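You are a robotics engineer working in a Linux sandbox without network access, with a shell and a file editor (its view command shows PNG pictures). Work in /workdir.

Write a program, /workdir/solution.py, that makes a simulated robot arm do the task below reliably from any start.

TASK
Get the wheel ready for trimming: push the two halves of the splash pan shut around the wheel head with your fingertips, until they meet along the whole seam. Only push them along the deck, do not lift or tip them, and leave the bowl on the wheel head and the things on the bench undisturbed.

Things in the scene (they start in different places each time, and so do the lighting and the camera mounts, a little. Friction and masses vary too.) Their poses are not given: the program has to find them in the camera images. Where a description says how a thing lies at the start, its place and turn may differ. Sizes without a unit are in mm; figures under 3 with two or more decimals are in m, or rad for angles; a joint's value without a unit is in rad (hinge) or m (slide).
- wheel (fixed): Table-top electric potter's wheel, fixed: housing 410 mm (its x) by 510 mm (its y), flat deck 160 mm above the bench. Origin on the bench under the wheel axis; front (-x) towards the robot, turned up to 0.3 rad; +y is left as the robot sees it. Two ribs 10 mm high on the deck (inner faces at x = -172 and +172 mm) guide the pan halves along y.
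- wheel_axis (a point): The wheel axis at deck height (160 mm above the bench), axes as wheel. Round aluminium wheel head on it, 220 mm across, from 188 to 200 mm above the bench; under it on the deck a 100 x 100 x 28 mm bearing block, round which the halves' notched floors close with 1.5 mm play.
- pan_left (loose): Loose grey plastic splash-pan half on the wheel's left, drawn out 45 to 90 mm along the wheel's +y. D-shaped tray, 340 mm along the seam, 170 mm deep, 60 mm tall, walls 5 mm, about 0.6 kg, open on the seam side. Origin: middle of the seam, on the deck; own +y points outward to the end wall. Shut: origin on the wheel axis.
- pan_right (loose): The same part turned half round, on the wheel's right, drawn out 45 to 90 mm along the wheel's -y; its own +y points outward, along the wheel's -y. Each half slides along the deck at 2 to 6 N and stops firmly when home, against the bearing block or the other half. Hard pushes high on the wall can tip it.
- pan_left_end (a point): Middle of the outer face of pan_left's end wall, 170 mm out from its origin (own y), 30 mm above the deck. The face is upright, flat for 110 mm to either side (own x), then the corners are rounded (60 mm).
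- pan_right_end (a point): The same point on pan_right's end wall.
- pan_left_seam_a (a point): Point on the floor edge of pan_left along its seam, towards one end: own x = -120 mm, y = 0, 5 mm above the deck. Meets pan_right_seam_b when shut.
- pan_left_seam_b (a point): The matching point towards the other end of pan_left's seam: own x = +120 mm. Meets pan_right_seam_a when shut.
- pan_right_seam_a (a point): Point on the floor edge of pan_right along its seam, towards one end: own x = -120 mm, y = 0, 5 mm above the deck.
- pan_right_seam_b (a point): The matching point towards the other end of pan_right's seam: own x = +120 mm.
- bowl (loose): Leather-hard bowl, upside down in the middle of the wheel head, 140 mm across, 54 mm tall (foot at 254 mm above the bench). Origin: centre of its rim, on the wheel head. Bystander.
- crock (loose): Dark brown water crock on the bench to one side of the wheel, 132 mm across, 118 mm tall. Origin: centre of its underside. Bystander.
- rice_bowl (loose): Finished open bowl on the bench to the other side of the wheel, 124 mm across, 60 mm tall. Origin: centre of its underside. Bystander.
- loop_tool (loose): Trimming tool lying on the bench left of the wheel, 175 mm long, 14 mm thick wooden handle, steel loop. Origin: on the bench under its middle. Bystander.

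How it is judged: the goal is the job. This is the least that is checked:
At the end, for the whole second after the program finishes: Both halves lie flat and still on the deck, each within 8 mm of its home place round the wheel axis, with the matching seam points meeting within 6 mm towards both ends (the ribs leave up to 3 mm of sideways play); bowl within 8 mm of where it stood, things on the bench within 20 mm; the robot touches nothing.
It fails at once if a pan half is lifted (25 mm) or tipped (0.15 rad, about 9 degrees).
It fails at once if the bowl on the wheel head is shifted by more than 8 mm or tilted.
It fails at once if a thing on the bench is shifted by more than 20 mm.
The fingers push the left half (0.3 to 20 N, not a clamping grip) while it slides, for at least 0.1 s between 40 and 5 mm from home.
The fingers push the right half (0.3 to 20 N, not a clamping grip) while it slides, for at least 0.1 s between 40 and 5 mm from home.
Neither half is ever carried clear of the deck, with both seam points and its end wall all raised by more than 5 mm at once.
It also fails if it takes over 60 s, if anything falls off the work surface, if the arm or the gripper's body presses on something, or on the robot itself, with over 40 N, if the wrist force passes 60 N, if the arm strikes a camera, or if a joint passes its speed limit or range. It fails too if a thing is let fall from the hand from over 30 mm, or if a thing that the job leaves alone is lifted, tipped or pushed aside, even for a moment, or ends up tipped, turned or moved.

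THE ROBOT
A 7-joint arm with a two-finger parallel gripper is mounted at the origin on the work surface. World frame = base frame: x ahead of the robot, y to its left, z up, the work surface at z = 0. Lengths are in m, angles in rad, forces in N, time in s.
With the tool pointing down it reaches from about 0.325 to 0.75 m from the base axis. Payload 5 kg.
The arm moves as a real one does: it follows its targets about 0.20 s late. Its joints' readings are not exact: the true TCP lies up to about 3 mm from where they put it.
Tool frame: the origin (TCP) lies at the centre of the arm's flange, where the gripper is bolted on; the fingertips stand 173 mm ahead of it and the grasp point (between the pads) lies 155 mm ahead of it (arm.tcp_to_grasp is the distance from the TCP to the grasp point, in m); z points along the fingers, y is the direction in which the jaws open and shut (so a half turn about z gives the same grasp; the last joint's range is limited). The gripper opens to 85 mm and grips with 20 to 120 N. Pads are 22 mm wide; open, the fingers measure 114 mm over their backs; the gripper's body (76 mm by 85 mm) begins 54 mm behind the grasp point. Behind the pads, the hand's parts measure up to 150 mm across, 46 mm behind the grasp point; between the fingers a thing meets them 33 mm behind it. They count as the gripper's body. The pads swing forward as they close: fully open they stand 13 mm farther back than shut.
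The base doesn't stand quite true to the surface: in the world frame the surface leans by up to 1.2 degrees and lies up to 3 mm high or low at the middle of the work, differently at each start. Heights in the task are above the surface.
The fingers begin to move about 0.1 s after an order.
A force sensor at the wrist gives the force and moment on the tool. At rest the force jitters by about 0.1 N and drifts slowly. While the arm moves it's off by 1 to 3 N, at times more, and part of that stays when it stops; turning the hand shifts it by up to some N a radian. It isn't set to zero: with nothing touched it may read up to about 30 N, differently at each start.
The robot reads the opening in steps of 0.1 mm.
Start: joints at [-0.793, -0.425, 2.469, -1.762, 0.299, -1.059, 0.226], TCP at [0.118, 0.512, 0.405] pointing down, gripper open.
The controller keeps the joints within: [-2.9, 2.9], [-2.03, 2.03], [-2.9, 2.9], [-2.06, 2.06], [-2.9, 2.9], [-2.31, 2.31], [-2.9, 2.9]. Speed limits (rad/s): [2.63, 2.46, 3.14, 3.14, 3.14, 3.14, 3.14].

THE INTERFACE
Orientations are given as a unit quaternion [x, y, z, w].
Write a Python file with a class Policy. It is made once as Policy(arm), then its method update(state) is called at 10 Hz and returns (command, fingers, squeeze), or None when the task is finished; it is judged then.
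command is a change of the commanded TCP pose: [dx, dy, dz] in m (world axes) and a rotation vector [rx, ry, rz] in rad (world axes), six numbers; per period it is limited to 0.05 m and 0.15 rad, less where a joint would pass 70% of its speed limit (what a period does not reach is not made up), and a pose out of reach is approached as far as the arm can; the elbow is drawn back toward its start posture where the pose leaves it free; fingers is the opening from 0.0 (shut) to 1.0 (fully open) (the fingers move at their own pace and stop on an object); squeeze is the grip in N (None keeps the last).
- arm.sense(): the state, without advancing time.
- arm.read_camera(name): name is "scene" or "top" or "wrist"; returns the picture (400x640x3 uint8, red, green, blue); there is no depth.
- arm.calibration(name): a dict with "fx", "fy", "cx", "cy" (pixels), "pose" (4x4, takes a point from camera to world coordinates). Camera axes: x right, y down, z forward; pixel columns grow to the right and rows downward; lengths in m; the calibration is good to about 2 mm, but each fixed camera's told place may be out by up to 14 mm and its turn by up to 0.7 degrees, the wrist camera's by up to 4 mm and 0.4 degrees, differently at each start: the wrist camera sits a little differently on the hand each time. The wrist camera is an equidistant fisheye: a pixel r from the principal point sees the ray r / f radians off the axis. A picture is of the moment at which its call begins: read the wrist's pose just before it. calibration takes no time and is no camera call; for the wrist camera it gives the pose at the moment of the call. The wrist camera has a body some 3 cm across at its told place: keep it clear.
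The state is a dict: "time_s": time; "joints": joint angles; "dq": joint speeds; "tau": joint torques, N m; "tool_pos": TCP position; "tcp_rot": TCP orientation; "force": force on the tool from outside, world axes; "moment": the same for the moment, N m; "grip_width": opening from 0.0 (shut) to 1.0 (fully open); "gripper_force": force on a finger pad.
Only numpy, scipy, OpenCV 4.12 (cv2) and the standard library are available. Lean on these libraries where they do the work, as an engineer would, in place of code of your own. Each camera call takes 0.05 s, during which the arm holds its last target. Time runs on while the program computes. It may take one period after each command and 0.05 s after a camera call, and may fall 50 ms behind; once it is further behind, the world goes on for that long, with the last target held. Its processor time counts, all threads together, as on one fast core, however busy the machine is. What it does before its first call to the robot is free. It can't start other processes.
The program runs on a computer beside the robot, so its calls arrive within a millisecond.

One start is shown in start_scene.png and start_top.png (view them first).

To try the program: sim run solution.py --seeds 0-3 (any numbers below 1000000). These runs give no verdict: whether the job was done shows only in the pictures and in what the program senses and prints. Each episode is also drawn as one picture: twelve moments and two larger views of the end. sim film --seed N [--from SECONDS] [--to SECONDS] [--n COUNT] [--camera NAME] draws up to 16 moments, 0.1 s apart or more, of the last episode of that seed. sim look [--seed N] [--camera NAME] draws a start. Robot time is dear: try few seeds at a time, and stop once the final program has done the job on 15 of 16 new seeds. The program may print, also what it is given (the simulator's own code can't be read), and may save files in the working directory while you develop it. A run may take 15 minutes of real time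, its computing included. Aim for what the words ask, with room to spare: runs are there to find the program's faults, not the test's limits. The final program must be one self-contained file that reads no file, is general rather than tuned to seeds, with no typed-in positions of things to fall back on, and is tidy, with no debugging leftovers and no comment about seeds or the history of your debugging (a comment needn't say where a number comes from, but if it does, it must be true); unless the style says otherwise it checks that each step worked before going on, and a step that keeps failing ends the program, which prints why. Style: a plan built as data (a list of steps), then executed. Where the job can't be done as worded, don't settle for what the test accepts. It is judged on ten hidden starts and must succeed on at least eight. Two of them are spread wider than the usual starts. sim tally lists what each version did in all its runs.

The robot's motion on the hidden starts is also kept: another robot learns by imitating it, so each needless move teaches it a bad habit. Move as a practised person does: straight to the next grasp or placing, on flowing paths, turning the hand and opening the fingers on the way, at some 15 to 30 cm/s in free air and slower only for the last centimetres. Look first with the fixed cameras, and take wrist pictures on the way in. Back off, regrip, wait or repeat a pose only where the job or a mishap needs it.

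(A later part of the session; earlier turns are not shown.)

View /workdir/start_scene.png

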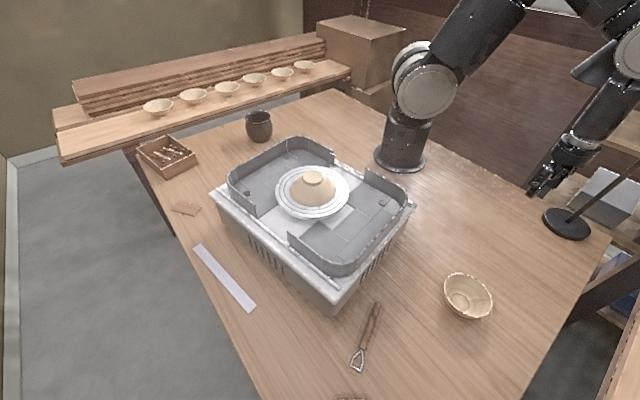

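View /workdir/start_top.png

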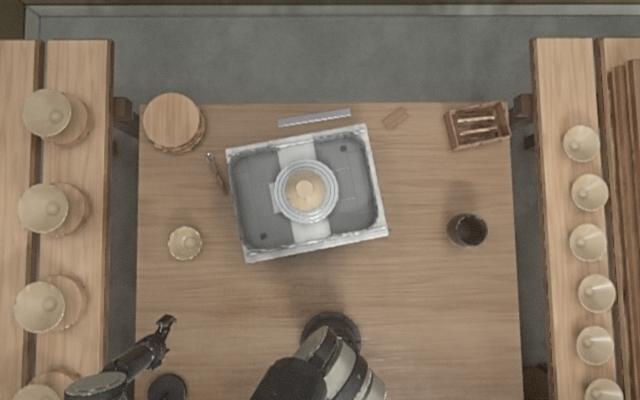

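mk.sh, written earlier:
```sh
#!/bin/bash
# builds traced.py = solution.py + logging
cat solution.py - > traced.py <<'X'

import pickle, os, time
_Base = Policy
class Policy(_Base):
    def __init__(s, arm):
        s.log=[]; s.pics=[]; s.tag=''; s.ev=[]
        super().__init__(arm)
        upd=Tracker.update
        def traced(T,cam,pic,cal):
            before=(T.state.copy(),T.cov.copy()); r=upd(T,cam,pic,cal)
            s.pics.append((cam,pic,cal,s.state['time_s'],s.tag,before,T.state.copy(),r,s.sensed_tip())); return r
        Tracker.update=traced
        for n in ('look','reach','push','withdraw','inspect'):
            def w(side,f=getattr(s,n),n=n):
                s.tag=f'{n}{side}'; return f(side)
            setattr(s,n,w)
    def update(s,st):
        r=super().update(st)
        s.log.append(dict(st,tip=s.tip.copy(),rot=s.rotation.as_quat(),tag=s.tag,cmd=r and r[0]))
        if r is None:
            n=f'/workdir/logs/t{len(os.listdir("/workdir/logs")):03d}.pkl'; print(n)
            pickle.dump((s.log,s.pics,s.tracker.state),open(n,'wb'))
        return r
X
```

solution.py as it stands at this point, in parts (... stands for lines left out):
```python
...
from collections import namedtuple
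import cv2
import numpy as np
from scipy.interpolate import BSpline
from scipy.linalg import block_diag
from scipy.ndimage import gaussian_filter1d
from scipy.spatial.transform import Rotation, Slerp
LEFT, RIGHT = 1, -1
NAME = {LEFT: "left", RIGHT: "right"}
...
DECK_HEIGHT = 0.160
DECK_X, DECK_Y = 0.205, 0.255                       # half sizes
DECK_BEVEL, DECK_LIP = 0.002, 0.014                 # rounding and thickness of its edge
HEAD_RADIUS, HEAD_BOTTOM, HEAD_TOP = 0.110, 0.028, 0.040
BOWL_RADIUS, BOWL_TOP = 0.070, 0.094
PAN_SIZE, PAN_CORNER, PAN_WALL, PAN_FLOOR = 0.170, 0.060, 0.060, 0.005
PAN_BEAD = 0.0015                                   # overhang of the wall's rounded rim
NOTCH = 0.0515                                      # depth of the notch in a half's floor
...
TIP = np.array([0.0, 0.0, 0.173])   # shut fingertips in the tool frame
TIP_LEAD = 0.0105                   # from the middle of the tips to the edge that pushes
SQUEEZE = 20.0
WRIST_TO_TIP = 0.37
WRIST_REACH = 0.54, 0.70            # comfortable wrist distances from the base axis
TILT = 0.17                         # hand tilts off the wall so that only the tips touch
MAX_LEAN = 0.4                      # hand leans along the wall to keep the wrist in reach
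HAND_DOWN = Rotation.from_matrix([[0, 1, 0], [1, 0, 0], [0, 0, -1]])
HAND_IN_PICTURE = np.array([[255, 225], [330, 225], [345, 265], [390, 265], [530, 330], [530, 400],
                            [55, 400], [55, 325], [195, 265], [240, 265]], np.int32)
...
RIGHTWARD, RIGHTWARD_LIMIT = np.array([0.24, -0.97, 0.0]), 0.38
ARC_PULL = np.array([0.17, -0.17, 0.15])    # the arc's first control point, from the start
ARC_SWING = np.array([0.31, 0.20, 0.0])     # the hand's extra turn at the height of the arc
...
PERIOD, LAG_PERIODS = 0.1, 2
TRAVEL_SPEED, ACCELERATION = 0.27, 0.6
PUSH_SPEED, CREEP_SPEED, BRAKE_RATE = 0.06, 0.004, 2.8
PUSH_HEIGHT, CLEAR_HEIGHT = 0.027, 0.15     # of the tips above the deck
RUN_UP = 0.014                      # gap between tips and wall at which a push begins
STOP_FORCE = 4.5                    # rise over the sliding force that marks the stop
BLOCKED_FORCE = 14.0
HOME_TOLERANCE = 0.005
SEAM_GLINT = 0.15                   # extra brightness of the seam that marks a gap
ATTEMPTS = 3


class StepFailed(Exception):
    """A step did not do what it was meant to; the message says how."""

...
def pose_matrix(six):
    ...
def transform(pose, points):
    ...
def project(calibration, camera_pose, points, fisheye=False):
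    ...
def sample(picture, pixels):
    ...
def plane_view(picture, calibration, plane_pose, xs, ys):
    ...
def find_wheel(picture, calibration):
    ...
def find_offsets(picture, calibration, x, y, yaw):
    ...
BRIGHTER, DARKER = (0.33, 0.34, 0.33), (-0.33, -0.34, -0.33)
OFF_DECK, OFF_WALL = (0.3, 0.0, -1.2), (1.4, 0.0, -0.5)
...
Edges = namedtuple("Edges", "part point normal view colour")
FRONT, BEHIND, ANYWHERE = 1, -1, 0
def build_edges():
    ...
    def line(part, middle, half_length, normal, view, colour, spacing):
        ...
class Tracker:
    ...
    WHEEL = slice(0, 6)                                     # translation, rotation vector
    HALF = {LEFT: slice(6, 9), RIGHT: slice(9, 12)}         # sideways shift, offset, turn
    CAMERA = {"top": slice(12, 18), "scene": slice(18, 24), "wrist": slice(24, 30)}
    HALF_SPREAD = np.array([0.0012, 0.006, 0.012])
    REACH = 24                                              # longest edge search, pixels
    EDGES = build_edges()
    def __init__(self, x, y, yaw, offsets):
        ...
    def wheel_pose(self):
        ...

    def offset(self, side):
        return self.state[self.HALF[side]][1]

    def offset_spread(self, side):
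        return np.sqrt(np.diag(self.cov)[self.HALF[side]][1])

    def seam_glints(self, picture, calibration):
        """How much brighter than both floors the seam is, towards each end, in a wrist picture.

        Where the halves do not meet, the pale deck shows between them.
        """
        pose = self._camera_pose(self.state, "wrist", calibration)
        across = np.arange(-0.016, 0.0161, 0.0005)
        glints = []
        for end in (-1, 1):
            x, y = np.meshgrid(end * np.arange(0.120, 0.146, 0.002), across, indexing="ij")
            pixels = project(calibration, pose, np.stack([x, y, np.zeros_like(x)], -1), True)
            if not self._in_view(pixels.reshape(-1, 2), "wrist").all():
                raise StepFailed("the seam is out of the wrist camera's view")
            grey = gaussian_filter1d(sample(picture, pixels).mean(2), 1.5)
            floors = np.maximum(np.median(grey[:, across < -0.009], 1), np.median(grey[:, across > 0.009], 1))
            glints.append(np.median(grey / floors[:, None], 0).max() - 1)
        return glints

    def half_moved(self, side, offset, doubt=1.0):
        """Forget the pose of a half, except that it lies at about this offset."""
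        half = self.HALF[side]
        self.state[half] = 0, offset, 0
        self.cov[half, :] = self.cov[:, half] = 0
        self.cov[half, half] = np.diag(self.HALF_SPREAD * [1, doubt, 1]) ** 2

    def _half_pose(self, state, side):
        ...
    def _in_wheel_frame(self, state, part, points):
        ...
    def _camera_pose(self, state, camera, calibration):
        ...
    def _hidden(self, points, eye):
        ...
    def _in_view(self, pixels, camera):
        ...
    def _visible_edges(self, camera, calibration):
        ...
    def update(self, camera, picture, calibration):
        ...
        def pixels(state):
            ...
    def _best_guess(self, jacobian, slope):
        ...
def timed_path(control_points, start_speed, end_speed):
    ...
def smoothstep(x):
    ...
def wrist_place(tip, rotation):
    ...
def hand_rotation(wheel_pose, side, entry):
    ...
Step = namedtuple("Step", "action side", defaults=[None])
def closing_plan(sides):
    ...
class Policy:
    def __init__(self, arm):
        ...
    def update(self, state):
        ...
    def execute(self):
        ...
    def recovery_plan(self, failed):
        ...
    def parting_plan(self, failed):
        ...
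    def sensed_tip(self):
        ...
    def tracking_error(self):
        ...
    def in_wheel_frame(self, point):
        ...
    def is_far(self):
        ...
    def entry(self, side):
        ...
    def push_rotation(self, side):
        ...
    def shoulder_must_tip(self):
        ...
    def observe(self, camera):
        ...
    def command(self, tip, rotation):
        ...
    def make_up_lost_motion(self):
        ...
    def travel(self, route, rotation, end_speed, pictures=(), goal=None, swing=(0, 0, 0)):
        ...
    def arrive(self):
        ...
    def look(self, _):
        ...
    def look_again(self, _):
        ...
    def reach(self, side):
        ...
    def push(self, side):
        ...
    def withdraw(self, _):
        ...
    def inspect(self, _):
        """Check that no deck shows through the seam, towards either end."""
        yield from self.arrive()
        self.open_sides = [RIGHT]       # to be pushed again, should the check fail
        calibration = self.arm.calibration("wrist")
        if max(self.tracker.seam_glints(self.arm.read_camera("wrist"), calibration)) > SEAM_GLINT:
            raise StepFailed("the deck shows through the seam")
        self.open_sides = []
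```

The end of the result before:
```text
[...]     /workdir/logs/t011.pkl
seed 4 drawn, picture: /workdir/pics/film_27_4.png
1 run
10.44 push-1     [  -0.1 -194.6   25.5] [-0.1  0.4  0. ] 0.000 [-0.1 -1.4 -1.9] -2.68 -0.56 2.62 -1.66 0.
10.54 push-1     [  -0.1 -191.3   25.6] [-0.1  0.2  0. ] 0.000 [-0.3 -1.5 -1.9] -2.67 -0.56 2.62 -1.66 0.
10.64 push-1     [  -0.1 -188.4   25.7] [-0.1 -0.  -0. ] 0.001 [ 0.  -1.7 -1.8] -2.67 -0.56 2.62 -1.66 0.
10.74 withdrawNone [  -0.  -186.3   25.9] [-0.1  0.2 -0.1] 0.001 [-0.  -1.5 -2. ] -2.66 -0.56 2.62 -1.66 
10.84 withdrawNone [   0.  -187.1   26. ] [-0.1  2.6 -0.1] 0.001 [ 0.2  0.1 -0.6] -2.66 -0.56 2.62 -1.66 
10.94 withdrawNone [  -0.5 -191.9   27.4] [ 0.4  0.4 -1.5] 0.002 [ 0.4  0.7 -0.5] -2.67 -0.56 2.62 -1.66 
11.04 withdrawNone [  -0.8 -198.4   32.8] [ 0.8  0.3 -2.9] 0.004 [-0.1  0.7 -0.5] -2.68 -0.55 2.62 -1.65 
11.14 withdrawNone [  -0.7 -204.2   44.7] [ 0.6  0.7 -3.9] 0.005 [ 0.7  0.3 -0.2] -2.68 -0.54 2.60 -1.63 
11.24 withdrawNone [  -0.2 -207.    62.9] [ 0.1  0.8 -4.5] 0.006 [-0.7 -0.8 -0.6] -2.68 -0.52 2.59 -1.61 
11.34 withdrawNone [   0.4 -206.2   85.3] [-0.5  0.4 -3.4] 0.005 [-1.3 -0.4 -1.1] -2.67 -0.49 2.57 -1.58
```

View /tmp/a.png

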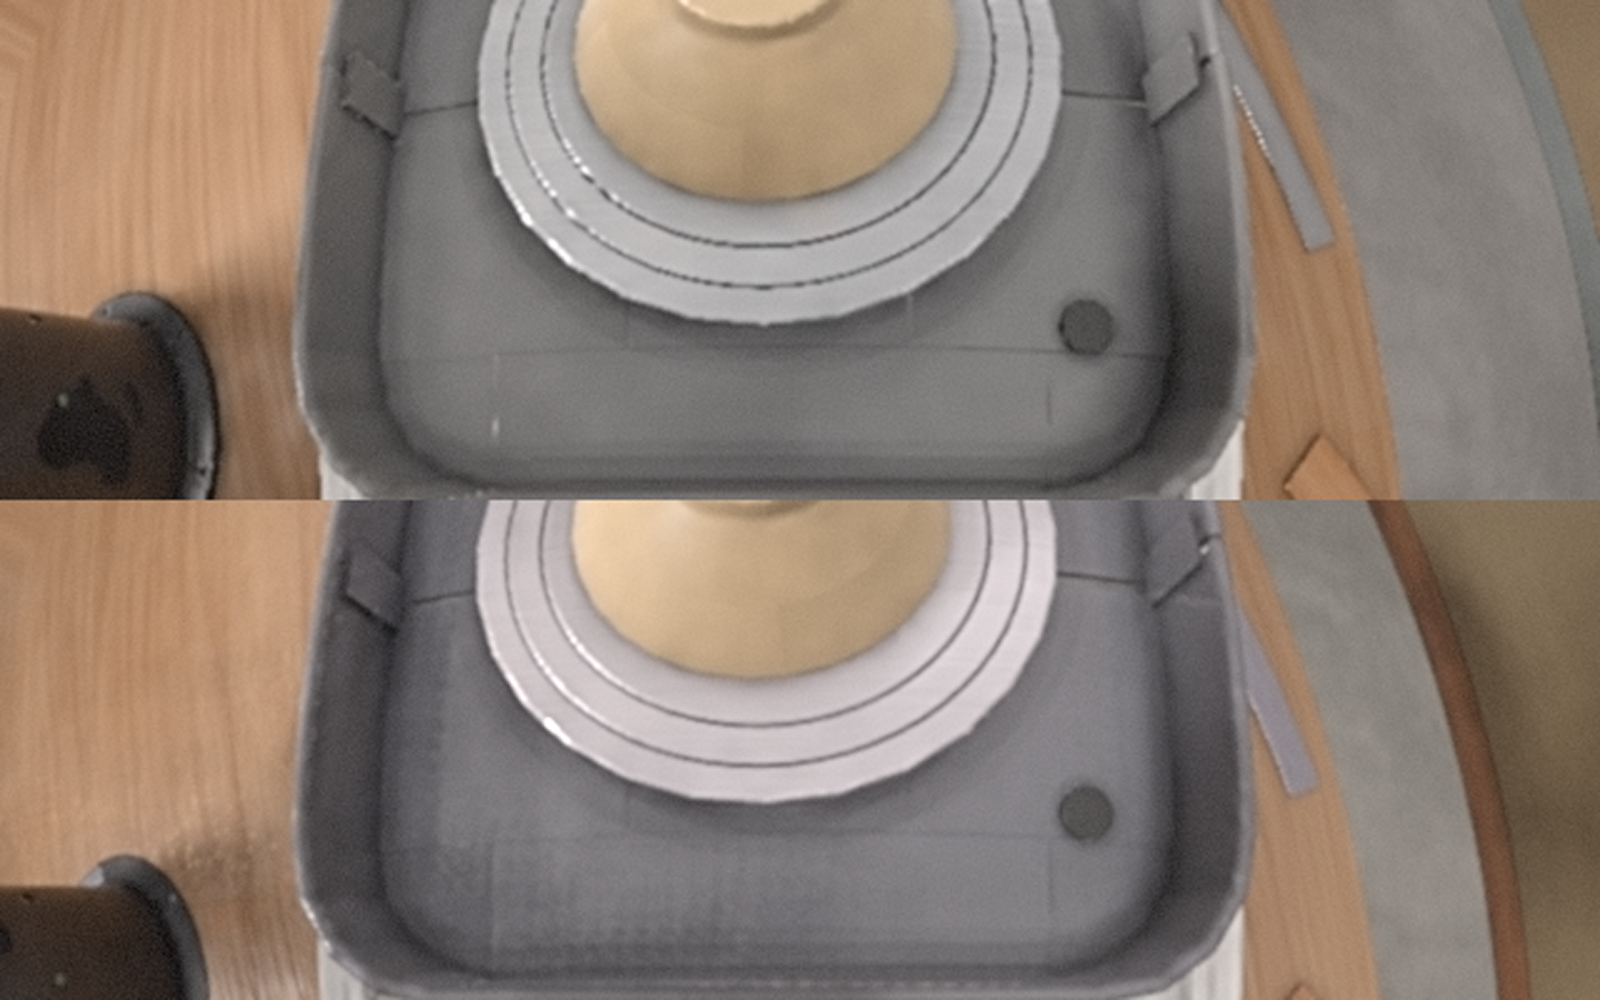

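```bash
cd /workdir; python3 - <<'E'
s=open('solution.py').read()
a=s.index('    def seam_glints('); b=s.index('    def half_moved')
s=s[:a]+'''    def seam_contrast(self, picture, calibration):
        """How much the seam stands out from the floors in a wrist picture, towards each end.

        A narrow gap shows as a dark line; through a wide one the pale deck shows too.
        """
        pose = self._camera_pose(self.state, "wrist", calibration)
        across = np.arange(-0.016, 0.0161, 0.0005)
        contrasts = []
        for end in (-1, 1):
            x, y = np.meshgrid(end * np.arange(0.124, 0.150, 0.002), across, indexing="ij")
            pixels = project(calibration, pose, np.stack([x, y, np.zeros_like(x)], -1), True)
            if not self._in_view(pixels.reshape(-1, 2), "wrist").all():
                raise StepFailed("the seam is out of the wrist camera's view")
            grey = sample(picture, pixels).mean(2) + 1
            floors = np.sort([np.median(grey[:, across * side > 0.009], 1) for side in (LEFT, RIGHT)], 0)
            excess = grey / np.clip(grey, floors[0][:, None], floors[1][:, None]) - 1
            contrasts.append(abs(gaussian_filter1d(np.median(excess, 0), 1.5)).max())
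        return contrasts

'''+s[b:]
s=s.replace("seam_glints","seam_contrast").replace("SEAM_GLINT = 0.15                   # extra brightness of the seam that marks a gap","SEAM_CONTRAST = 0.13                # a seam that stands out more than this has a gap").replace("SEAM_GLINT","SEAM_CONTRAST")
s=s.replace("Check that no deck shows through the seam, towards either end.","Check that no gap shows in the seam, towards either end.").replace('"the deck shows through the seam"','"a gap shows in the seam"')
open('solution.py','w').write(s)
E
sed -i 's/seam_glints/seam_contrast/g; s/glints/contrast/' mk.sh
cat > seam.py <<'E'
import pickle,glob,numpy as np,sys
import solution as S
for f in sorted(glob.glob('/workdir/logs/t*')):
    p=[p for p in pickle.load(open(f,'rb'))[1] if p[0]=='wrist'][-1]; T=S.Tracker(0,0,0,{1:0,-1:0}); T.state=p[5][0]
    try: print(f,np.round(T.seam_contrast(p[1],p[2]),3))
    except S.StepFailed as e: print(f,e)
E
python3 seam.py; cat solution.py
```

```text
/workdir/logs/t001.pkl [0.008 0.002]
/workdir/logs/t002.pkl [0.034 0.014]
/workdir/logs/t003.pkl [0.007 0.003]
/workdir/logs/t004.pkl [0.002 0.001]
/workdir/logs/t005.pkl [0.004 0.015]
/workdir/logs/t006.pkl [0.002 0.007]
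/workdir/logs/t007.pkl [0.002 0.016]
/workdir/logs/t008.pkl [0.005 0.002]
/workdir/logs/t009.pkl [0.012 0.005]
/workdir/logs/t010.pkl [0.166 0.154]
/workdir/logs/t011.pkl [0.136 0.222]
"""Push the two halves of a potter's-wheel splash pan shut with the fingertips.

The wheel and the halves are found by fitting their edges to the fixed cameras'
pictures; wrist pictures taken on the move refine the fit. The shut fingertips
push each half low on the middle of its end wall until it is felt to stop.

Wheel frame: origin on the wheel axis at deck height, x away from the robot,
y to the left. A half's `side` is the sign of y on which it lies, and its
`offset` is how far it is drawn out from home. Units: m, rad, N, s.
"""
from collections import namedtuple

import cv2
import numpy as np
from scipy.interpolate import BSpline
from scipy.linalg import block_diag
from scipy.ndimage import gaussian_filter1d
from scipy.spatial.transform import Rotation, Slerp

LEFT, RIGHT = 1, -1
NAME = {LEFT: "left", RIGHT: "right"}

# The wheel and the pan.
DECK_HEIGHT = 0.160
DECK_X, DECK_Y = 0.205, 0.255                       # half sizes
DECK_BEVEL, DECK_LIP = 0.002, 0.014                 # rounding and thickness of its edge
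HEAD_RADIUS, HEAD_BOTTOM, HEAD_TOP = 0.110, 0.028, 0.040
BOWL_RADIUS, BOWL_TOP = 0.070, 0.094
PAN_SIZE, PAN_CORNER, PAN_WALL, PAN_FLOOR = 0.170, 0.060, 0.060, 0.005
PAN_BEAD = 0.0015                                   # overhang of the wall's rounded rim
NOTCH = 0.0515                                      # depth of the notch in a half's floor

# The hand.
TIP = np.array([0.0, 0.0, 0.173])   # shut fingertips in the tool frame
TIP_LEAD = 0.0105                   # from the middle of the tips to the edge that pushes
SQUEEZE = 20.0
WRIST_TO_TIP = 0.37
WRIST_REACH = 0.54, 0.70            # comfortable wrist distances from the base axis
TILT = 0.17                         # hand tilts off the wall so that only the tips touch
MAX_LEAN = 0.4                      # hand leans along the wall to keep the wrist in reach
HAND_DOWN = Rotation.from_matrix([[0, 1, 0], [1, 0, 0], [0, 0, -1]])
HAND_IN_PICTURE = np.array([[255, 225], [330, 225], [345, 265], [390, 265], [530, 330], [530, 400],
                            [55, 400], [55, 325], [195, 265], [240, 265]], np.int32)

# The arm. With the shoulder tipped as at the start, joint 1's limit keeps the wrist from going
# far to the right. An arc that takes the wrist high and near the base tips it the other way.
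RIGHTWARD, RIGHTWARD_LIMIT = np.array([0.24, -0.97, 0.0]), 0.38
ARC_PULL = np.array([0.17, -0.17, 0.15])    # the arc's first control point, from the start
ARC_SWING = np.array([0.31, 0.20, 0.0])     # the hand's extra turn at the height of the arc

# The motion.
PERIOD, LAG_PERIODS = 0.1, 2
TRAVEL_SPEED, ACCELERATION = 0.27, 0.6
PUSH_SPEED, CREEP_SPEED, BRAKE_RATE = 0.06, 0.004, 2.8
PUSH_HEIGHT, CLEAR_HEIGHT = 0.027, 0.15     # of the tips above the deck
RUN_UP = 0.014                      # gap between tips and wall at which a push begins
STOP_FORCE = 4.5                    # rise over the sliding force that marks the stop
BLOCKED_FORCE = 14.0
HOME_TOLERANCE = 0.005
SEAM_CONTRAST = 0.13                # a seam that stands out more than this has a gap
ATTEMPTS = 3


class StepFailed(Exception):
    """A step did not do what it was meant to; the message says how."""


# ---------------------------------------------------------------- pictures

def pose_matrix(six):
    """4x4 pose from a translation and a rotation vector."""
    pose = np.eye(4)
    pose[:3, :3] = cv2.Rodrigues(np.array(six[3:], float))[0]
    pose[:3, 3] = six[:3]
    return pose


def transform(pose, points):
    return points @ pose[:3, :3].T + pose[:3, 3]


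def project(calibration, camera_pose, points, fisheye=False):
    """Pixels of points given in the same frame as the camera's pose."""
    ray = (points - camera_pose[:3, 3]) @ camera_pose[:3, :3]
    if fisheye:
        off_axis = np.maximum(np.hypot(ray[..., 0], ray[..., 1]), 1e-9)
        scale = np.arctan2(off_axis, ray[..., 2]) / off_axis
    else:
        scale = 1.0 / ray[..., 2]
    focal = [calibration["fx"], calibration["fy"]]
    return ray[..., :2] * scale[..., None] * focal + [calibration["cx"], calibration["cy"]]


def sample(picture, pixels):
    return cv2.remap(picture, pixels.astype(np.float32), None, cv2.INTER_LINEAR,
                     borderMode=cv2.BORDER_REPLICATE)


def plane_view(picture, calibration, plane_pose, xs, ys):
    """The picture resampled on a grid in the xy plane of a pose."""
    x, y = np.meshgrid(xs, ys, indexing="ij")
    points = transform(plane_pose, np.stack([x, y, np.zeros_like(x)], -1))
    return sample(picture, project(calibration, calibration["pose"], points))


def find_wheel(picture, calibration):
    """Rough (x, y, yaw) of the wheel: a grey oblong on wood, with clay at its centre."""
    red, _, blue = cv2.split(cv2.GaussianBlur(picture, (0, 0), 1.0).astype(np.float32))
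    cell, half = 0.01, 35
    xs, ys = np.arange(-0.05, 1.2, cell), np.arange(-0.75, 0.75, cell)
    warmth = plane_view((red - blue) / (red + blue + 20), calibration,
                        pose_matrix([0, 0, DECK_HEIGHT, 0, 0, 0]), xs, ys)
    u, v = np.mgrid[-half:half + 1, -half:half + 1] * cell
    matches = []
    for yaw in np.arange(-0.6, 0.61, 0.05):
        c, s = np.cos(yaw), np.sin(yaw)
        outside = np.maximum(abs(c * u + s * v) - DECK_X, abs(c * v - s * u) - DECK_Y)
        warm = (outside > 0) * (outside < 0.04) + 2.0 * (np.hypot(u, v) < BOWL_RADIUS)
        grey = (outside <= 0) * (warm == 0)
        template = (warm / warm.sum() - grey / grey.sum()).astype(np.float32)
        _, score, _, (j, i) = cv2.minMaxLoc(cv2.matchTemplate(warmth, template, cv2.TM_CCORR))
        matches.append((score, xs[i + half], ys[j + half], yaw))
    score, x, y, yaw = max(matches)
    if score < 0.04:
        raise StepFailed("the wheel is not in the top picture")
    return x, y, yaw


def find_offsets(picture, calibration, x, y, yaw):
    """Rough offsets of the halves, from the strip of bright deck between them."""
    along = np.arange(0.120, 0.151, 0.005)
    across = np.arange(-0.13, 0.1301, 0.001)
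    strip = plane_view(picture, calibration, pose_matrix([x, y, DECK_HEIGHT, 0, 0, yaw]),
                       np.r_[-along, along], across)
    slope = gaussian_filter1d(np.log(strip.mean((0, 2)) + 1), 3, order=1)
    return {LEFT: across[np.argmin(np.where(across > 0, slope, 0))],
            RIGHT: -across[np.argmax(np.where(across < 0, slope, 0))]}


# ---------------------------------------------------------------- edge model

# Colour mixes (red, green, blue) that rise from a part to what is seen beyond its edge.
BRIGHTER, DARKER = (0.33, 0.34, 0.33), (-0.33, -0.34, -0.33)
OFF_DECK, OFF_WALL = (0.3, 0.0, -1.2), (1.4, 0.0, -0.5)

# Points on the edges of upright faces, in their part's frame (part 0 is the wheel, else a
# half's side). `view` tells on which side of the face a camera must be to make use of one.
Edges = namedtuple("Edges", "part point normal view colour")
FRONT, BEHIND, ANYWHERE = 1, -1, 0


def build_edges():
    rows = []

    def line(part, middle, half_length, normal, view, colour, spacing):
        along = np.cross([0, 0, 1], normal)
        for t in np.linspace(-half_length, half_length, round(2 * half_length / spacing) + 1):
            rows.append((part, middle + t * along, normal, view, colour))

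    x, y, z = np.eye(3)
    for out, distance, half_length in ((x, DECK_X, 0.24), (-x, DECK_X, 0.24),
                                       (y, DECK_Y, 0.19), (-y, DECK_Y, 0.19)):
        edge = distance * out
        line(0, edge - DECK_BEVEL * z, half_length, out, ANYWHERE, OFF_DECK, 0.015)
        line(0, edge - DECK_LIP * z, half_length, out, FRONT, OFF_DECK, 0.02)
    for angle in np.linspace(0, 2 * np.pi, 60, endpoint=False):
        out = np.cos(angle) * x + np.sin(angle) * y
        rows.append((0, HEAD_RADIUS * out + HEAD_TOP * z, out, ANYWHERE, DARKER))
    flat, rim = PAN_SIZE - PAN_CORNER - 0.005, PAN_SIZE + PAN_BEAD
    for side in (LEFT, RIGHT):
        line(side, PAN_SIZE * y, flat, y, FRONT, OFF_WALL, 0.008)
        line(side, rim * y + PAN_WALL * z, flat, y, BEHIND, OFF_WALL, 0.008)
        for out in (x, -x):
            line(side, rim * out + flat / 2 * y + PAN_WALL * z, 0.045, out, BEHIND, OFF_WALL, 0.015)
        for height, view in ((0, FRONT), (PAN_FLOOR, BEHIND)):
            line(side, NOTCH * y + height * z, 0.04, -y, view, BRIGHTER, 0.01)
            for out in (x, -x):
                line(side, 0.105 * out + height * z, 0.045, -y, view, BRIGHTER, 0.005)
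    return Edges(*(np.array(column, float) for column in zip(*rows)))


class Tracker:
    """Kalman estimate of the wheel's pose, the halves' poses and the cameras' errors."""

    WHEEL = slice(0, 6)                                     # translation, rotation vector
    HALF = {LEFT: slice(6, 9), RIGHT: slice(9, 12)}         # sideways shift, offset, turn
    CAMERA = {"top": slice(12, 18), "scene": slice(18, 24), "wrist": slice(24, 30)}
    HALF_SPREAD = np.array([0.0012, 0.006, 0.012])
    REACH = 24                                              # longest edge search, pixels
    EDGES = build_edges()

    def __init__(self, x, y, yaw, offsets):
        self.state = np.r_[x, y, DECK_HEIGHT, 0, 0, yaw, 0, offsets[LEFT], 0,
                           0, offsets[RIGHT], 0, np.zeros(18)]
        fixed = np.diag([0.007] * 3 + [0.005] * 3) ** 2
        self.cov = block_diag(np.diag([0.02, 0.02, 0.003, 0.01, 0.01, 0.025]) ** 2,
                              np.diag(self.HALF_SPREAD) ** 2, np.diag(self.HALF_SPREAD) ** 2,
                              fixed, fixed, np.diag([0.0025] * 3 + [0.004] * 3) ** 2)
        self.hand_mask = cv2.fillPoly(np.zeros((400, 640), np.uint8), [HAND_IN_PICTURE], 1)
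        self.random = np.random.default_rng(0)

    def wheel_pose(self):
        return pose_matrix(self.state[self.WHEEL])

    def offset(self, side):
        return self.state[self.HALF[side]][1]

    def offset_spread(self, side):
        return np.sqrt(np.diag(self.cov)[self.HALF[side]][1])

    def seam_contrast(self, picture, calibration):
        """How much the seam stands out from the floors in a wrist picture, towards each end.

        A narrow gap shows as a dark line; through a wide one the pale deck shows too.
        """
        pose = self._camera_pose(self.state, "wrist", calibration)
        across = np.arange(-0.016, 0.0161, 0.0005)
        contrasts = []
        for end in (-1, 1):
            x, y = np.meshgrid(end * np.arange(0.124, 0.150, 0.002), across, indexing="ij")
            pixels = project(calibration, pose, np.stack([x, y, np.zeros_like(x)], -1), True)
            if not self._in_view(pixels.reshape(-1, 2), "wrist").all():
                raise StepFailed("the seam is out of the wrist camera's view")
            grey = sample(picture, pixels).mean(2) + 1
            floors = np.sort([np.median(grey[:, across * side > 0.009], 1) for side in (LEFT, RIGHT)], 0)
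            excess = grey / np.clip(grey, floors[0][:, None], floors[1][:, None]) - 1
            contrasts.append(abs(gaussian_filter1d(np.median(excess, 0), 1.5)).max())
        return contrasts

    def half_moved(self, side, offset, doubt=1.0):
        """Forget the pose of a half, except that it lies at about this offset."""
        half = self.HALF[side]
        self.state[half] = 0, offset, 0
        self.cov[half, :] = self.cov[:, half] = 0
        self.cov[half, half] = np.diag(self.HALF_SPREAD * [1, doubt, 1]) ** 2

    def _half_pose(self, state, side):
        shift, offset, turn = state[self.HALF[side]]
        return pose_matrix([shift, side * offset, 0, 0, 0, turn + (np.pi if side == RIGHT else 0)])

    def _in_wheel_frame(self, state, part, points):
        points = points.copy()
        for side in (LEFT, RIGHT):
            points[part == side] = transform(self._half_pose(state, side), points[part == side])
        return points

    def _camera_pose(self, state, camera, calibration):
        """The camera's pose in the wheel frame."""
        return (np.linalg.inv(pose_matrix(state[self.WHEEL])) @ calibration["pose"]
                @ pose_matrix(state[self.CAMERA[camera]]))

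    def _hidden(self, points, eye):
        """Whether the wheel head, the bowl or a half stands between points and the eye."""
        heights = np.array([0, 0.015, HEAD_BOTTOM, HEAD_TOP, PAN_WALL, 0.075, BOWL_TOP])
        radii = np.array([0, 0, HEAD_RADIUS, HEAD_RADIUS, 0.06, 0.05, 0.035])
        above = heights > points[:, 2:] + 1e-4
        share = np.maximum(heights - points[:, 2:], 0) / (eye[2] - points[:, 2:])
        ray = points[:, None] + share[..., None] * (eye - points)[:, None]
        radius = np.hypot(ray[..., 0], ray[..., 1])
        hidden = (above & (radii > 0) & (radius < radii + 0.004)).any(1)
        for side in (LEFT, RIGHT):
            own = transform(np.linalg.inv(self._half_pose(self.state, side)), ray[:, :5])
            corner = np.maximum(abs(own[..., :2]) - (PAN_SIZE - PAN_CORNER), 0)
            beyond_wall = np.linalg.norm(corner, axis=-1) - PAN_CORNER
            beside = own[..., 1] > -0.004
            inside = beside & (beyond_wall < -0.001)
            outside = beside & (beyond_wall > -0.008)
            hidden |= inside.any(1) & outside.any(1) & above[:, 4]
        return hidden

    def _in_view(self, pixels, camera):
        inside = ((pixels > 4) & (pixels < [636, 396])).all(1)
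        return inside & (sample(self.hand_mask, pixels[None])[0] == 0) if camera == "wrist" else inside

    def _visible_edges(self, camera, calibration):
        """Part, point, image normal and colour mix of each edge point that is in view."""
        edges = self.EDGES
        pose = self._camera_pose(self.state, camera, calibration)
        eye = pose[:3, 3]
        outward = edges.normal * np.where(edges.part == RIGHT, -1, 1)[:, None]
        points = self._in_wheel_frame(self.state, edges.part, edges.point)
        pixel, ahead, beyond = project(
            calibration, pose, points + 0.001 * np.stack(
                [0 * outward, np.cross([0, 0, 1], outward), outward]), camera == "wrist")
        across = (ahead - pixel)[:, ::-1] * [1, -1]
        across *= np.sign((across * (beyond - pixel)).sum(1))[:, None]
        across /= np.linalg.norm(across, axis=1)[:, None] + 1e-12

        seen = (edges.view * ((eye - points) * outward).sum(1) >= 0) & ~self._hidden(points, eye)
        seen &= self._in_view(pixel, camera)
        if self.offset(LEFT) + self.offset(RIGHT) < 0.012:      # the seam's two edges blur into one
            seen &= (edges.part == 0) | (edges.normal[:, 1] >= 0)
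        return edges.part[seen], edges.point[seen], across[seen], edges.colour[seen]
< truncated lines 305-359 >
...ope.max(1, keepdims=True), 10)
        rows = np.arange(len(slope))[:, None]
        best = np.zeros((basis.shape[1], 1))
        for spread, blur in ((1.2, 5.0), (0.5, 3.0), (0.25, 2.0)):
            support = gaussian_filter1d(strength, blur) * blur
            tries = np.c_[best, best + spread * self.random.standard_normal((len(best), 500))]
            column = np.clip(np.rint(2 * (effect @ tries + self.REACH)), 0, slope.shape[1] - 1)
            score = support[rows, column.astype(int)].sum(0) - 2 * (tries ** 2).sum(0)
            best = tries[:, [np.argmax(score)]]
        return basis @ best[:, 0]


# ---------------------------------------------------------------- paths

def timed_path(control_points, start_speed, end_speed):
    """Points one period apart on a B-spline, and the share of its length done at each."""
    degree = min(3, len(control_points) - 1)
    knots = np.r_[[0] * degree, np.linspace(0, 1, len(control_points) - degree + 1), [1] * degree]
    curve = BSpline(knots, np.array(control_points), degree)
    u = np.linspace(0, 1, 300)
    points, first, second = curve(u), curve(u, 1), curve(u, 2)
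    length = np.r_[0, np.cumsum(np.linalg.norm(np.diff(points, axis=0), axis=1))]
    curvature = (np.linalg.norm(np.cross(first, second), axis=1)
                 / (np.linalg.norm(first, axis=1) ** 3 + 1e-12))
    limit = np.minimum(TRAVEL_SPEED, np.sqrt(ACCELERATION / (curvature + 1e-6)))
    limit[[0, -1]] = start_speed, end_speed
    speed = np.sqrt((limit ** 2 + 2 * ACCELERATION * abs(length[:, None] - length)).min(1))
    time = np.r_[0, np.cumsum(2 * np.diff(length) / (speed[1:] + speed[:-1]))]
    ticks = np.linspace(0, time[-1], int(np.ceil(time[-1] / PERIOD)) + 1)[1:]
    return curve(np.interp(ticks, time, u)), np.interp(ticks, time, length) / length[-1]


def smoothstep(x):
    x = np.clip(x, 0, 1)
    return x * x * (3 - 2 * x)


def wrist_place(tip, rotation):
    return tip - rotation.apply([0, 0, WRIST_TO_TIP])


def hand_rotation(wheel_pose, side, entry):
    """The hand's orientation for a push from `entry`: as little lean as the arm's reach allows."""
    wheel = Rotation.from_matrix(wheel_pose[:3, :3])
    ends = transform(wheel_pose, np.array([entry, [0, side * PAN_SIZE, PUSH_HEIGHT]]))
    leans = np.linspace(-MAX_LEAN, MAX_LEAN, 41)
    rotations = wheel * Rotation.from_euler("xy", [(-side * TILT, -lean) for lean in leans]) * HAND_DOWN
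    distance = np.linalg.norm(wrist_place(ends[:, None], rotations)[..., :2], axis=-1)
    strain = abs(distance - np.clip(distance, *WRIST_REACH)).max(0)
    return rotations[int(np.argmin(strain + 0.02 * abs(leans)))]


# ---------------------------------------------------------------- the job

Step = namedtuple("Step", "action side", defaults=[None])


def closing_plan(sides):
    """Steps that push the given halves home, clear the pan and inspect it."""
    pushes = [Step(action, side) for side in sides for action in ("reach", "push")]
    return pushes + [Step("withdraw"), Step("inspect")]


class Policy:
    def __init__(self, arm):
        self.arm = arm
        self.open_sides = [LEFT, RIGHT]
        self.plan = [Step("look")] + closing_plan(self.open_sides)
        self.tracker = None
        self.state = None
        self.tip = self.rotation = None     # commanded pose of the fingertips
        self.recent_tips = []               # commanded places, from the one now due onward
        self.touching = None                # the side whose wall the tips are on
        self.commands = self.execute()

    def update(self, state):
        self.state = state
        return next(self.commands, None)

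    def execute(self):
        """Carry out the plan; after a failed step, plan afresh for the halves still open."""
        self.tip, self.rotation = self.sensed_tip(), Rotation.from_quat(self.state["tcp_rot"])
        self.recent_tips = [self.tip]
        failures = 0
        while self.plan:
            step = self.plan.pop(0)
            try:
                yield from getattr(self, step.action)(step.side)
            except StepFailed as failure:
                failures += 1
                print(f"step '{step.action}' failed: {failure}")
                self.plan = self.recovery_plan(step) if failures < ATTEMPTS else self.parting_plan(step)
        if failures >= ATTEMPTS:
            print(f"gave up after {ATTEMPTS} failed steps; the pan is not known to be shut")
        else:
            print("pan shut: both halves were felt to stop at home and no gap shows in the seam")

    def recovery_plan(self, failed):
        if failed.action == "look":
            return [failed] + self.plan
        return [Step("withdraw"), Step("look_again")] + closing_plan(self.open_sides)

    def parting_plan(self, failed):
        return [] if failed.action == "withdraw" else [Step("withdraw")]

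    # ---- sensing and commanding

    def sensed_tip(self):
        return self.state["tool_pos"] + Rotation.from_quat(self.state["tcp_rot"]).apply(TIP)

    def tracking_error(self):
        """Where the tips are, relative to where the commands should have brought them by now."""
        return self.sensed_tip() - self.recent_tips[0]

    def in_wheel_frame(self, point):
        return transform(np.linalg.inv(self.tracker.wheel_pose()), point)

    def is_far(self):
        """Whether the hand has yet to come to the wheel."""
        return np.hypot(*self.in_wheel_frame(self.tip)[:2]) > 0.4

    def entry(self, side):
        """Where a push on a half begins, in the wheel frame."""
        return np.array([0, side * (PAN_SIZE + self.tracker.offset(side) + TIP_LEAD + RUN_UP), PUSH_HEIGHT])

    def push_rotation(self, side):
        return hand_rotation(self.tracker.wheel_pose(), side, self.entry(side))

    def shoulder_must_tip(self):
        """Whether the right half lies too far to the right for the shoulder's present posture."""
        tip = transform(self.tracker.wheel_pose(), self.entry(RIGHT))
        wrist = wrist_place(tip, self.push_rotation(RIGHT))
        return self.state["joints"][1] < 0 and wrist @ RIGHTWARD > RIGHTWARD_LIMIT

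    def observe(self, camera):
        calibration = self.arm.calibration(camera)
        return self.tracker.update(camera, self.arm.read_camera(camera), calibration)

    def command(self, tip, rotation):
        """The order that takes the shut fingertips to a pose."""
        shift = tip - rotation.apply(TIP) - (self.tip - self.rotation.apply(TIP))
        turn = (rotation * self.rotation.inv()).as_rotvec()
        self.tip, self.rotation = tip, rotation
        self.recent_tips = self.recent_tips[-LAG_PERIODS:] + [tip]
        return np.r_[shift, turn], 0.0, SQUEEZE

    def make_up_lost_motion(self):
        """The controller drops what it cannot reach: take that off the pose held as commanded."""
        error = self.tracking_error()
        allowance = 0.005 + 0.25 * np.linalg.norm(self.tip - self.recent_tips[0])
        lost = 0.5 * error * max(0.0, 1 - allowance / (np.linalg.norm(error) + 1e-9))
        self.tip = self.tip + lost
        self.recent_tips = [tip + lost for tip in self.recent_tips]

    def travel(self, route, rotation, end_speed, pictures=(), goal=None, swing=(0, 0, 0)):
        """Follow a route in the wheel frame, turning the hand and taking wrist pictures.

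        `pictures` are shares of the way. `goal` gives the route's end by the latest
        estimate, and the path bends towards it. `swing` is a passing extra turn of the hand.
        """
        start, pose = self.tip, self.tracker.wheel_pose()
        points, shares = timed_path([start, *transform(pose, np.array(route))],
                                    PUSH_SPEED if self.touching else 0.0, end_speed)
        turn = Slerp([0, 1], Rotation.concatenate([self.rotation, rotation]))
        pictures, bend, free_force = list(pictures), np.zeros(3), None
        self.touching = None
        for point, share in zip(points, shares):
            if free_force is None:
                if np.linalg.norm(self.sensed_tip() - start) > 0.005:
                    free_force = self.state["force"]
            elif np.linalg.norm(self.state["force"] - free_force) > BLOCKED_FORCE:
                yield self.command(2 * self.recent_tips[0] - self.recent_tips[1], self.rotation)
                raise StepFailed("the hand met something on its way")
            if pictures and share >= pictures[0]:
                pictures.pop(0)
                self.observe("wrist")
            if goal:
                bend += 0.4 * (transform(self.tracker.wheel_pose(), goal()) - points[-1] - bend)
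            self.make_up_lost_motion()
            passing = smoothstep(share / 0.56) * smoothstep((0.97 - share) / 0.41)
            yield self.command(point + bend, Rotation.from_rotvec(np.multiply(swing, passing))
                               * turn(smoothstep(share / 0.92)))

    def arrive(self):
        """Hold the last target until the lagging arm is there."""
        for _ in range(LAG_PERIODS):
            yield self.command(self.tip, self.rotation)

    # ---- steps

    def look(self, _):
        """Find the wheel and the halves with the fixed cameras."""
        picture, calibration = self.arm.read_camera("top"), self.arm.calibration("top")
        wheel = find_wheel(picture, calibration)
        self.tracker = Tracker(*wheel, find_offsets(picture, calibration, *wheel))
        if min(self.tracker.update("top", picture, calibration).values()) < 8:
            raise StepFailed("the wheel and the halves do not match the top picture")
        self.observe("scene")
        yield from ()

    def look_again(self, _):
        """After a mishap, find out where the halves are now."""
        yield from self.arrive()
        for side in self.open_sides:
            self.tracker.half_moved(side, self.tracker.offset(side), doubt=2.0)
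        for camera in ("top", "scene", "wrist"):
            self.observe(camera)

    def reach(self, side):
        """Bring the tips to a half's end wall, arriving along the push at pushing speed."""
        x, y, z = self.in_wheel_frame(self.tip)
        out, swing = abs(self.entry(side)[1]), (0, 0, 0)
        last_bend = (0, side * (out + 0.022), PUSH_HEIGHT + 0.003)
        if self.is_far() and self.shoulder_must_tip():  # from the start, on the high arc
            route = [self.in_wheel_frame(self.tip + ARC_PULL), (-0.03, side * (out + 0.03), 0.085)]
            pictures, swing = (0.6, 0.85), ARC_SWING
        elif self.is_far():                             # from the start, round the half's corner
            route = [(0.55 * x, side * max(0.5 * (side * y + out), out + 0.03), z + 0.01),
                     (-0.03, side * (out + 0.04), 0.05)]
            pictures = (0.6, 0.85)
        elif side * y < 0:                              # from the other half, over the bowl
            route = [(x, y - side * 0.025, z + 0.005), (0, y - side * 0.02, max(z, 0.115)),
                     (0, 0.4 * y, 0.150), (0, side * 0.4 * out, 0.150), (0, side * (out + 0.022), 0.125)]
            pictures = (0.5, 0.75)
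        else:                                           # from above this half
            route = [(0, side * (out + 0.02), max(z, 0.1))]
            pictures = (0.4,)
        yield from self.travel(route + [last_bend, self.entry(side)], self.push_rotation(side),
                               PUSH_SPEED, pictures, lambda: self.entry(side), swing)
        miss = np.linalg.norm(self.tracking_error())
        if miss > 0.025:
            raise StepFailed(f"the tips are {1000 * miss:.0f} mm off their way to the {NAME[side]} half")

    def push(self, side):
        """Slide a half along the deck, braking as it nears home, until it is felt to stop."""
        pose = self.tracker.wheel_pose()
        outward = side * pose[:3, 1]
        home = transform(pose, np.array([0, side * (PAN_SIZE + TIP_LEAD), PUSH_HEIGHT]))
        start_offset = self.tracker.offset(side)
        creep_from, speed, measured = 0.006, PUSH_SPEED, False
        free_force, sliding_forces = self.state["force"] @ outward, []
        self.touching = side
        while True:
            tip, force = self.sensed_tip(), self.state["force"] @ outward
            offset = (tip - home) @ outward
            sliding = np.median(sliding_forces) if sliding_forces else free_force + 4.0
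            if force - free_force > BLOCKED_FORCE or (
                    speed <= 3 * CREEP_SPEED and force - sliding > STOP_FORCE):
                break
            if offset < -0.015:
                self.tracker.half_moved(side, start_offset)
                raise StepFailed(f"no stop was felt on the {NAME[side]} half")
            if HOME_TOLERANCE < offset < start_offset - 0.004:
                sliding_forces.append(force)
            if not measured and 0.012 < offset < min(0.034, start_offset - 0.008):
                # With the tips on the wall, the half's offset is the way that is left to go.
                measured = True
                self.tracker.half_moved(side, offset)
                if self.observe("wrist")[side] >= 6:
                    home = home + (offset - self.tracker.offset(side)) * outward
                    creep_from = 0.001 + self.tracker.offset_spread(side)
            from_home = self.tip + self.tracking_error() - home
            to_go = from_home @ outward
            speed = np.clip(CREEP_SPEED + BRAKE_RATE * (to_go - creep_from), CREEP_SPEED, speed)
            astray = from_home - to_go * outward
            yield self.command(self.tip - speed * PERIOD * outward - 0.2 * astray, self.rotation)

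        self.tracker.half_moved(side, max(offset, 0.0))
        ease_off = 0.003 + (self.recent_tips[0] - self.tip) @ outward
        yield self.command(self.tip + ease_off * outward, self.rotation)
        if offset > HOME_TOLERANCE:
            raise StepFailed(f"the {NAME[side]} half stopped {1000 * offset:.0f} mm short of home")
        self.open_sides = [s for s in self.open_sides if s != side]

    def withdraw(self, _):
        """Take the tips off the wall and up clear of the pan, unless they are there already."""
        if self.tracker is None:
            return
        x, y, z = self.in_wheel_frame(self.tip)
        if z < CLEAR_HEIGHT - 0.02 and not self.is_far():
            away = np.sign(y) * 0.02
            yield from self.travel([(x, y + away, z + 0.004), (x, y + away, (z + CLEAR_HEIGHT) / 2),
                                    (x, y, CLEAR_HEIGHT)], self.rotation, 0.0)

    def inspect(self, _):
        """Check that no gap shows in the seam, towards either end."""
        yield from self.arrive()
        self.open_sides = [RIGHT]       # to be pushed again, should the check fail
        calibration = self.arm.calibration("wrist")
        if max(self.tracker.seam_contrast(self.arm.read_camera("wrist"), calibration)) > SEAM_CONTRAST:
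            raise StepFailed("a gap shows in the seam")
        self.open_sides = []
```

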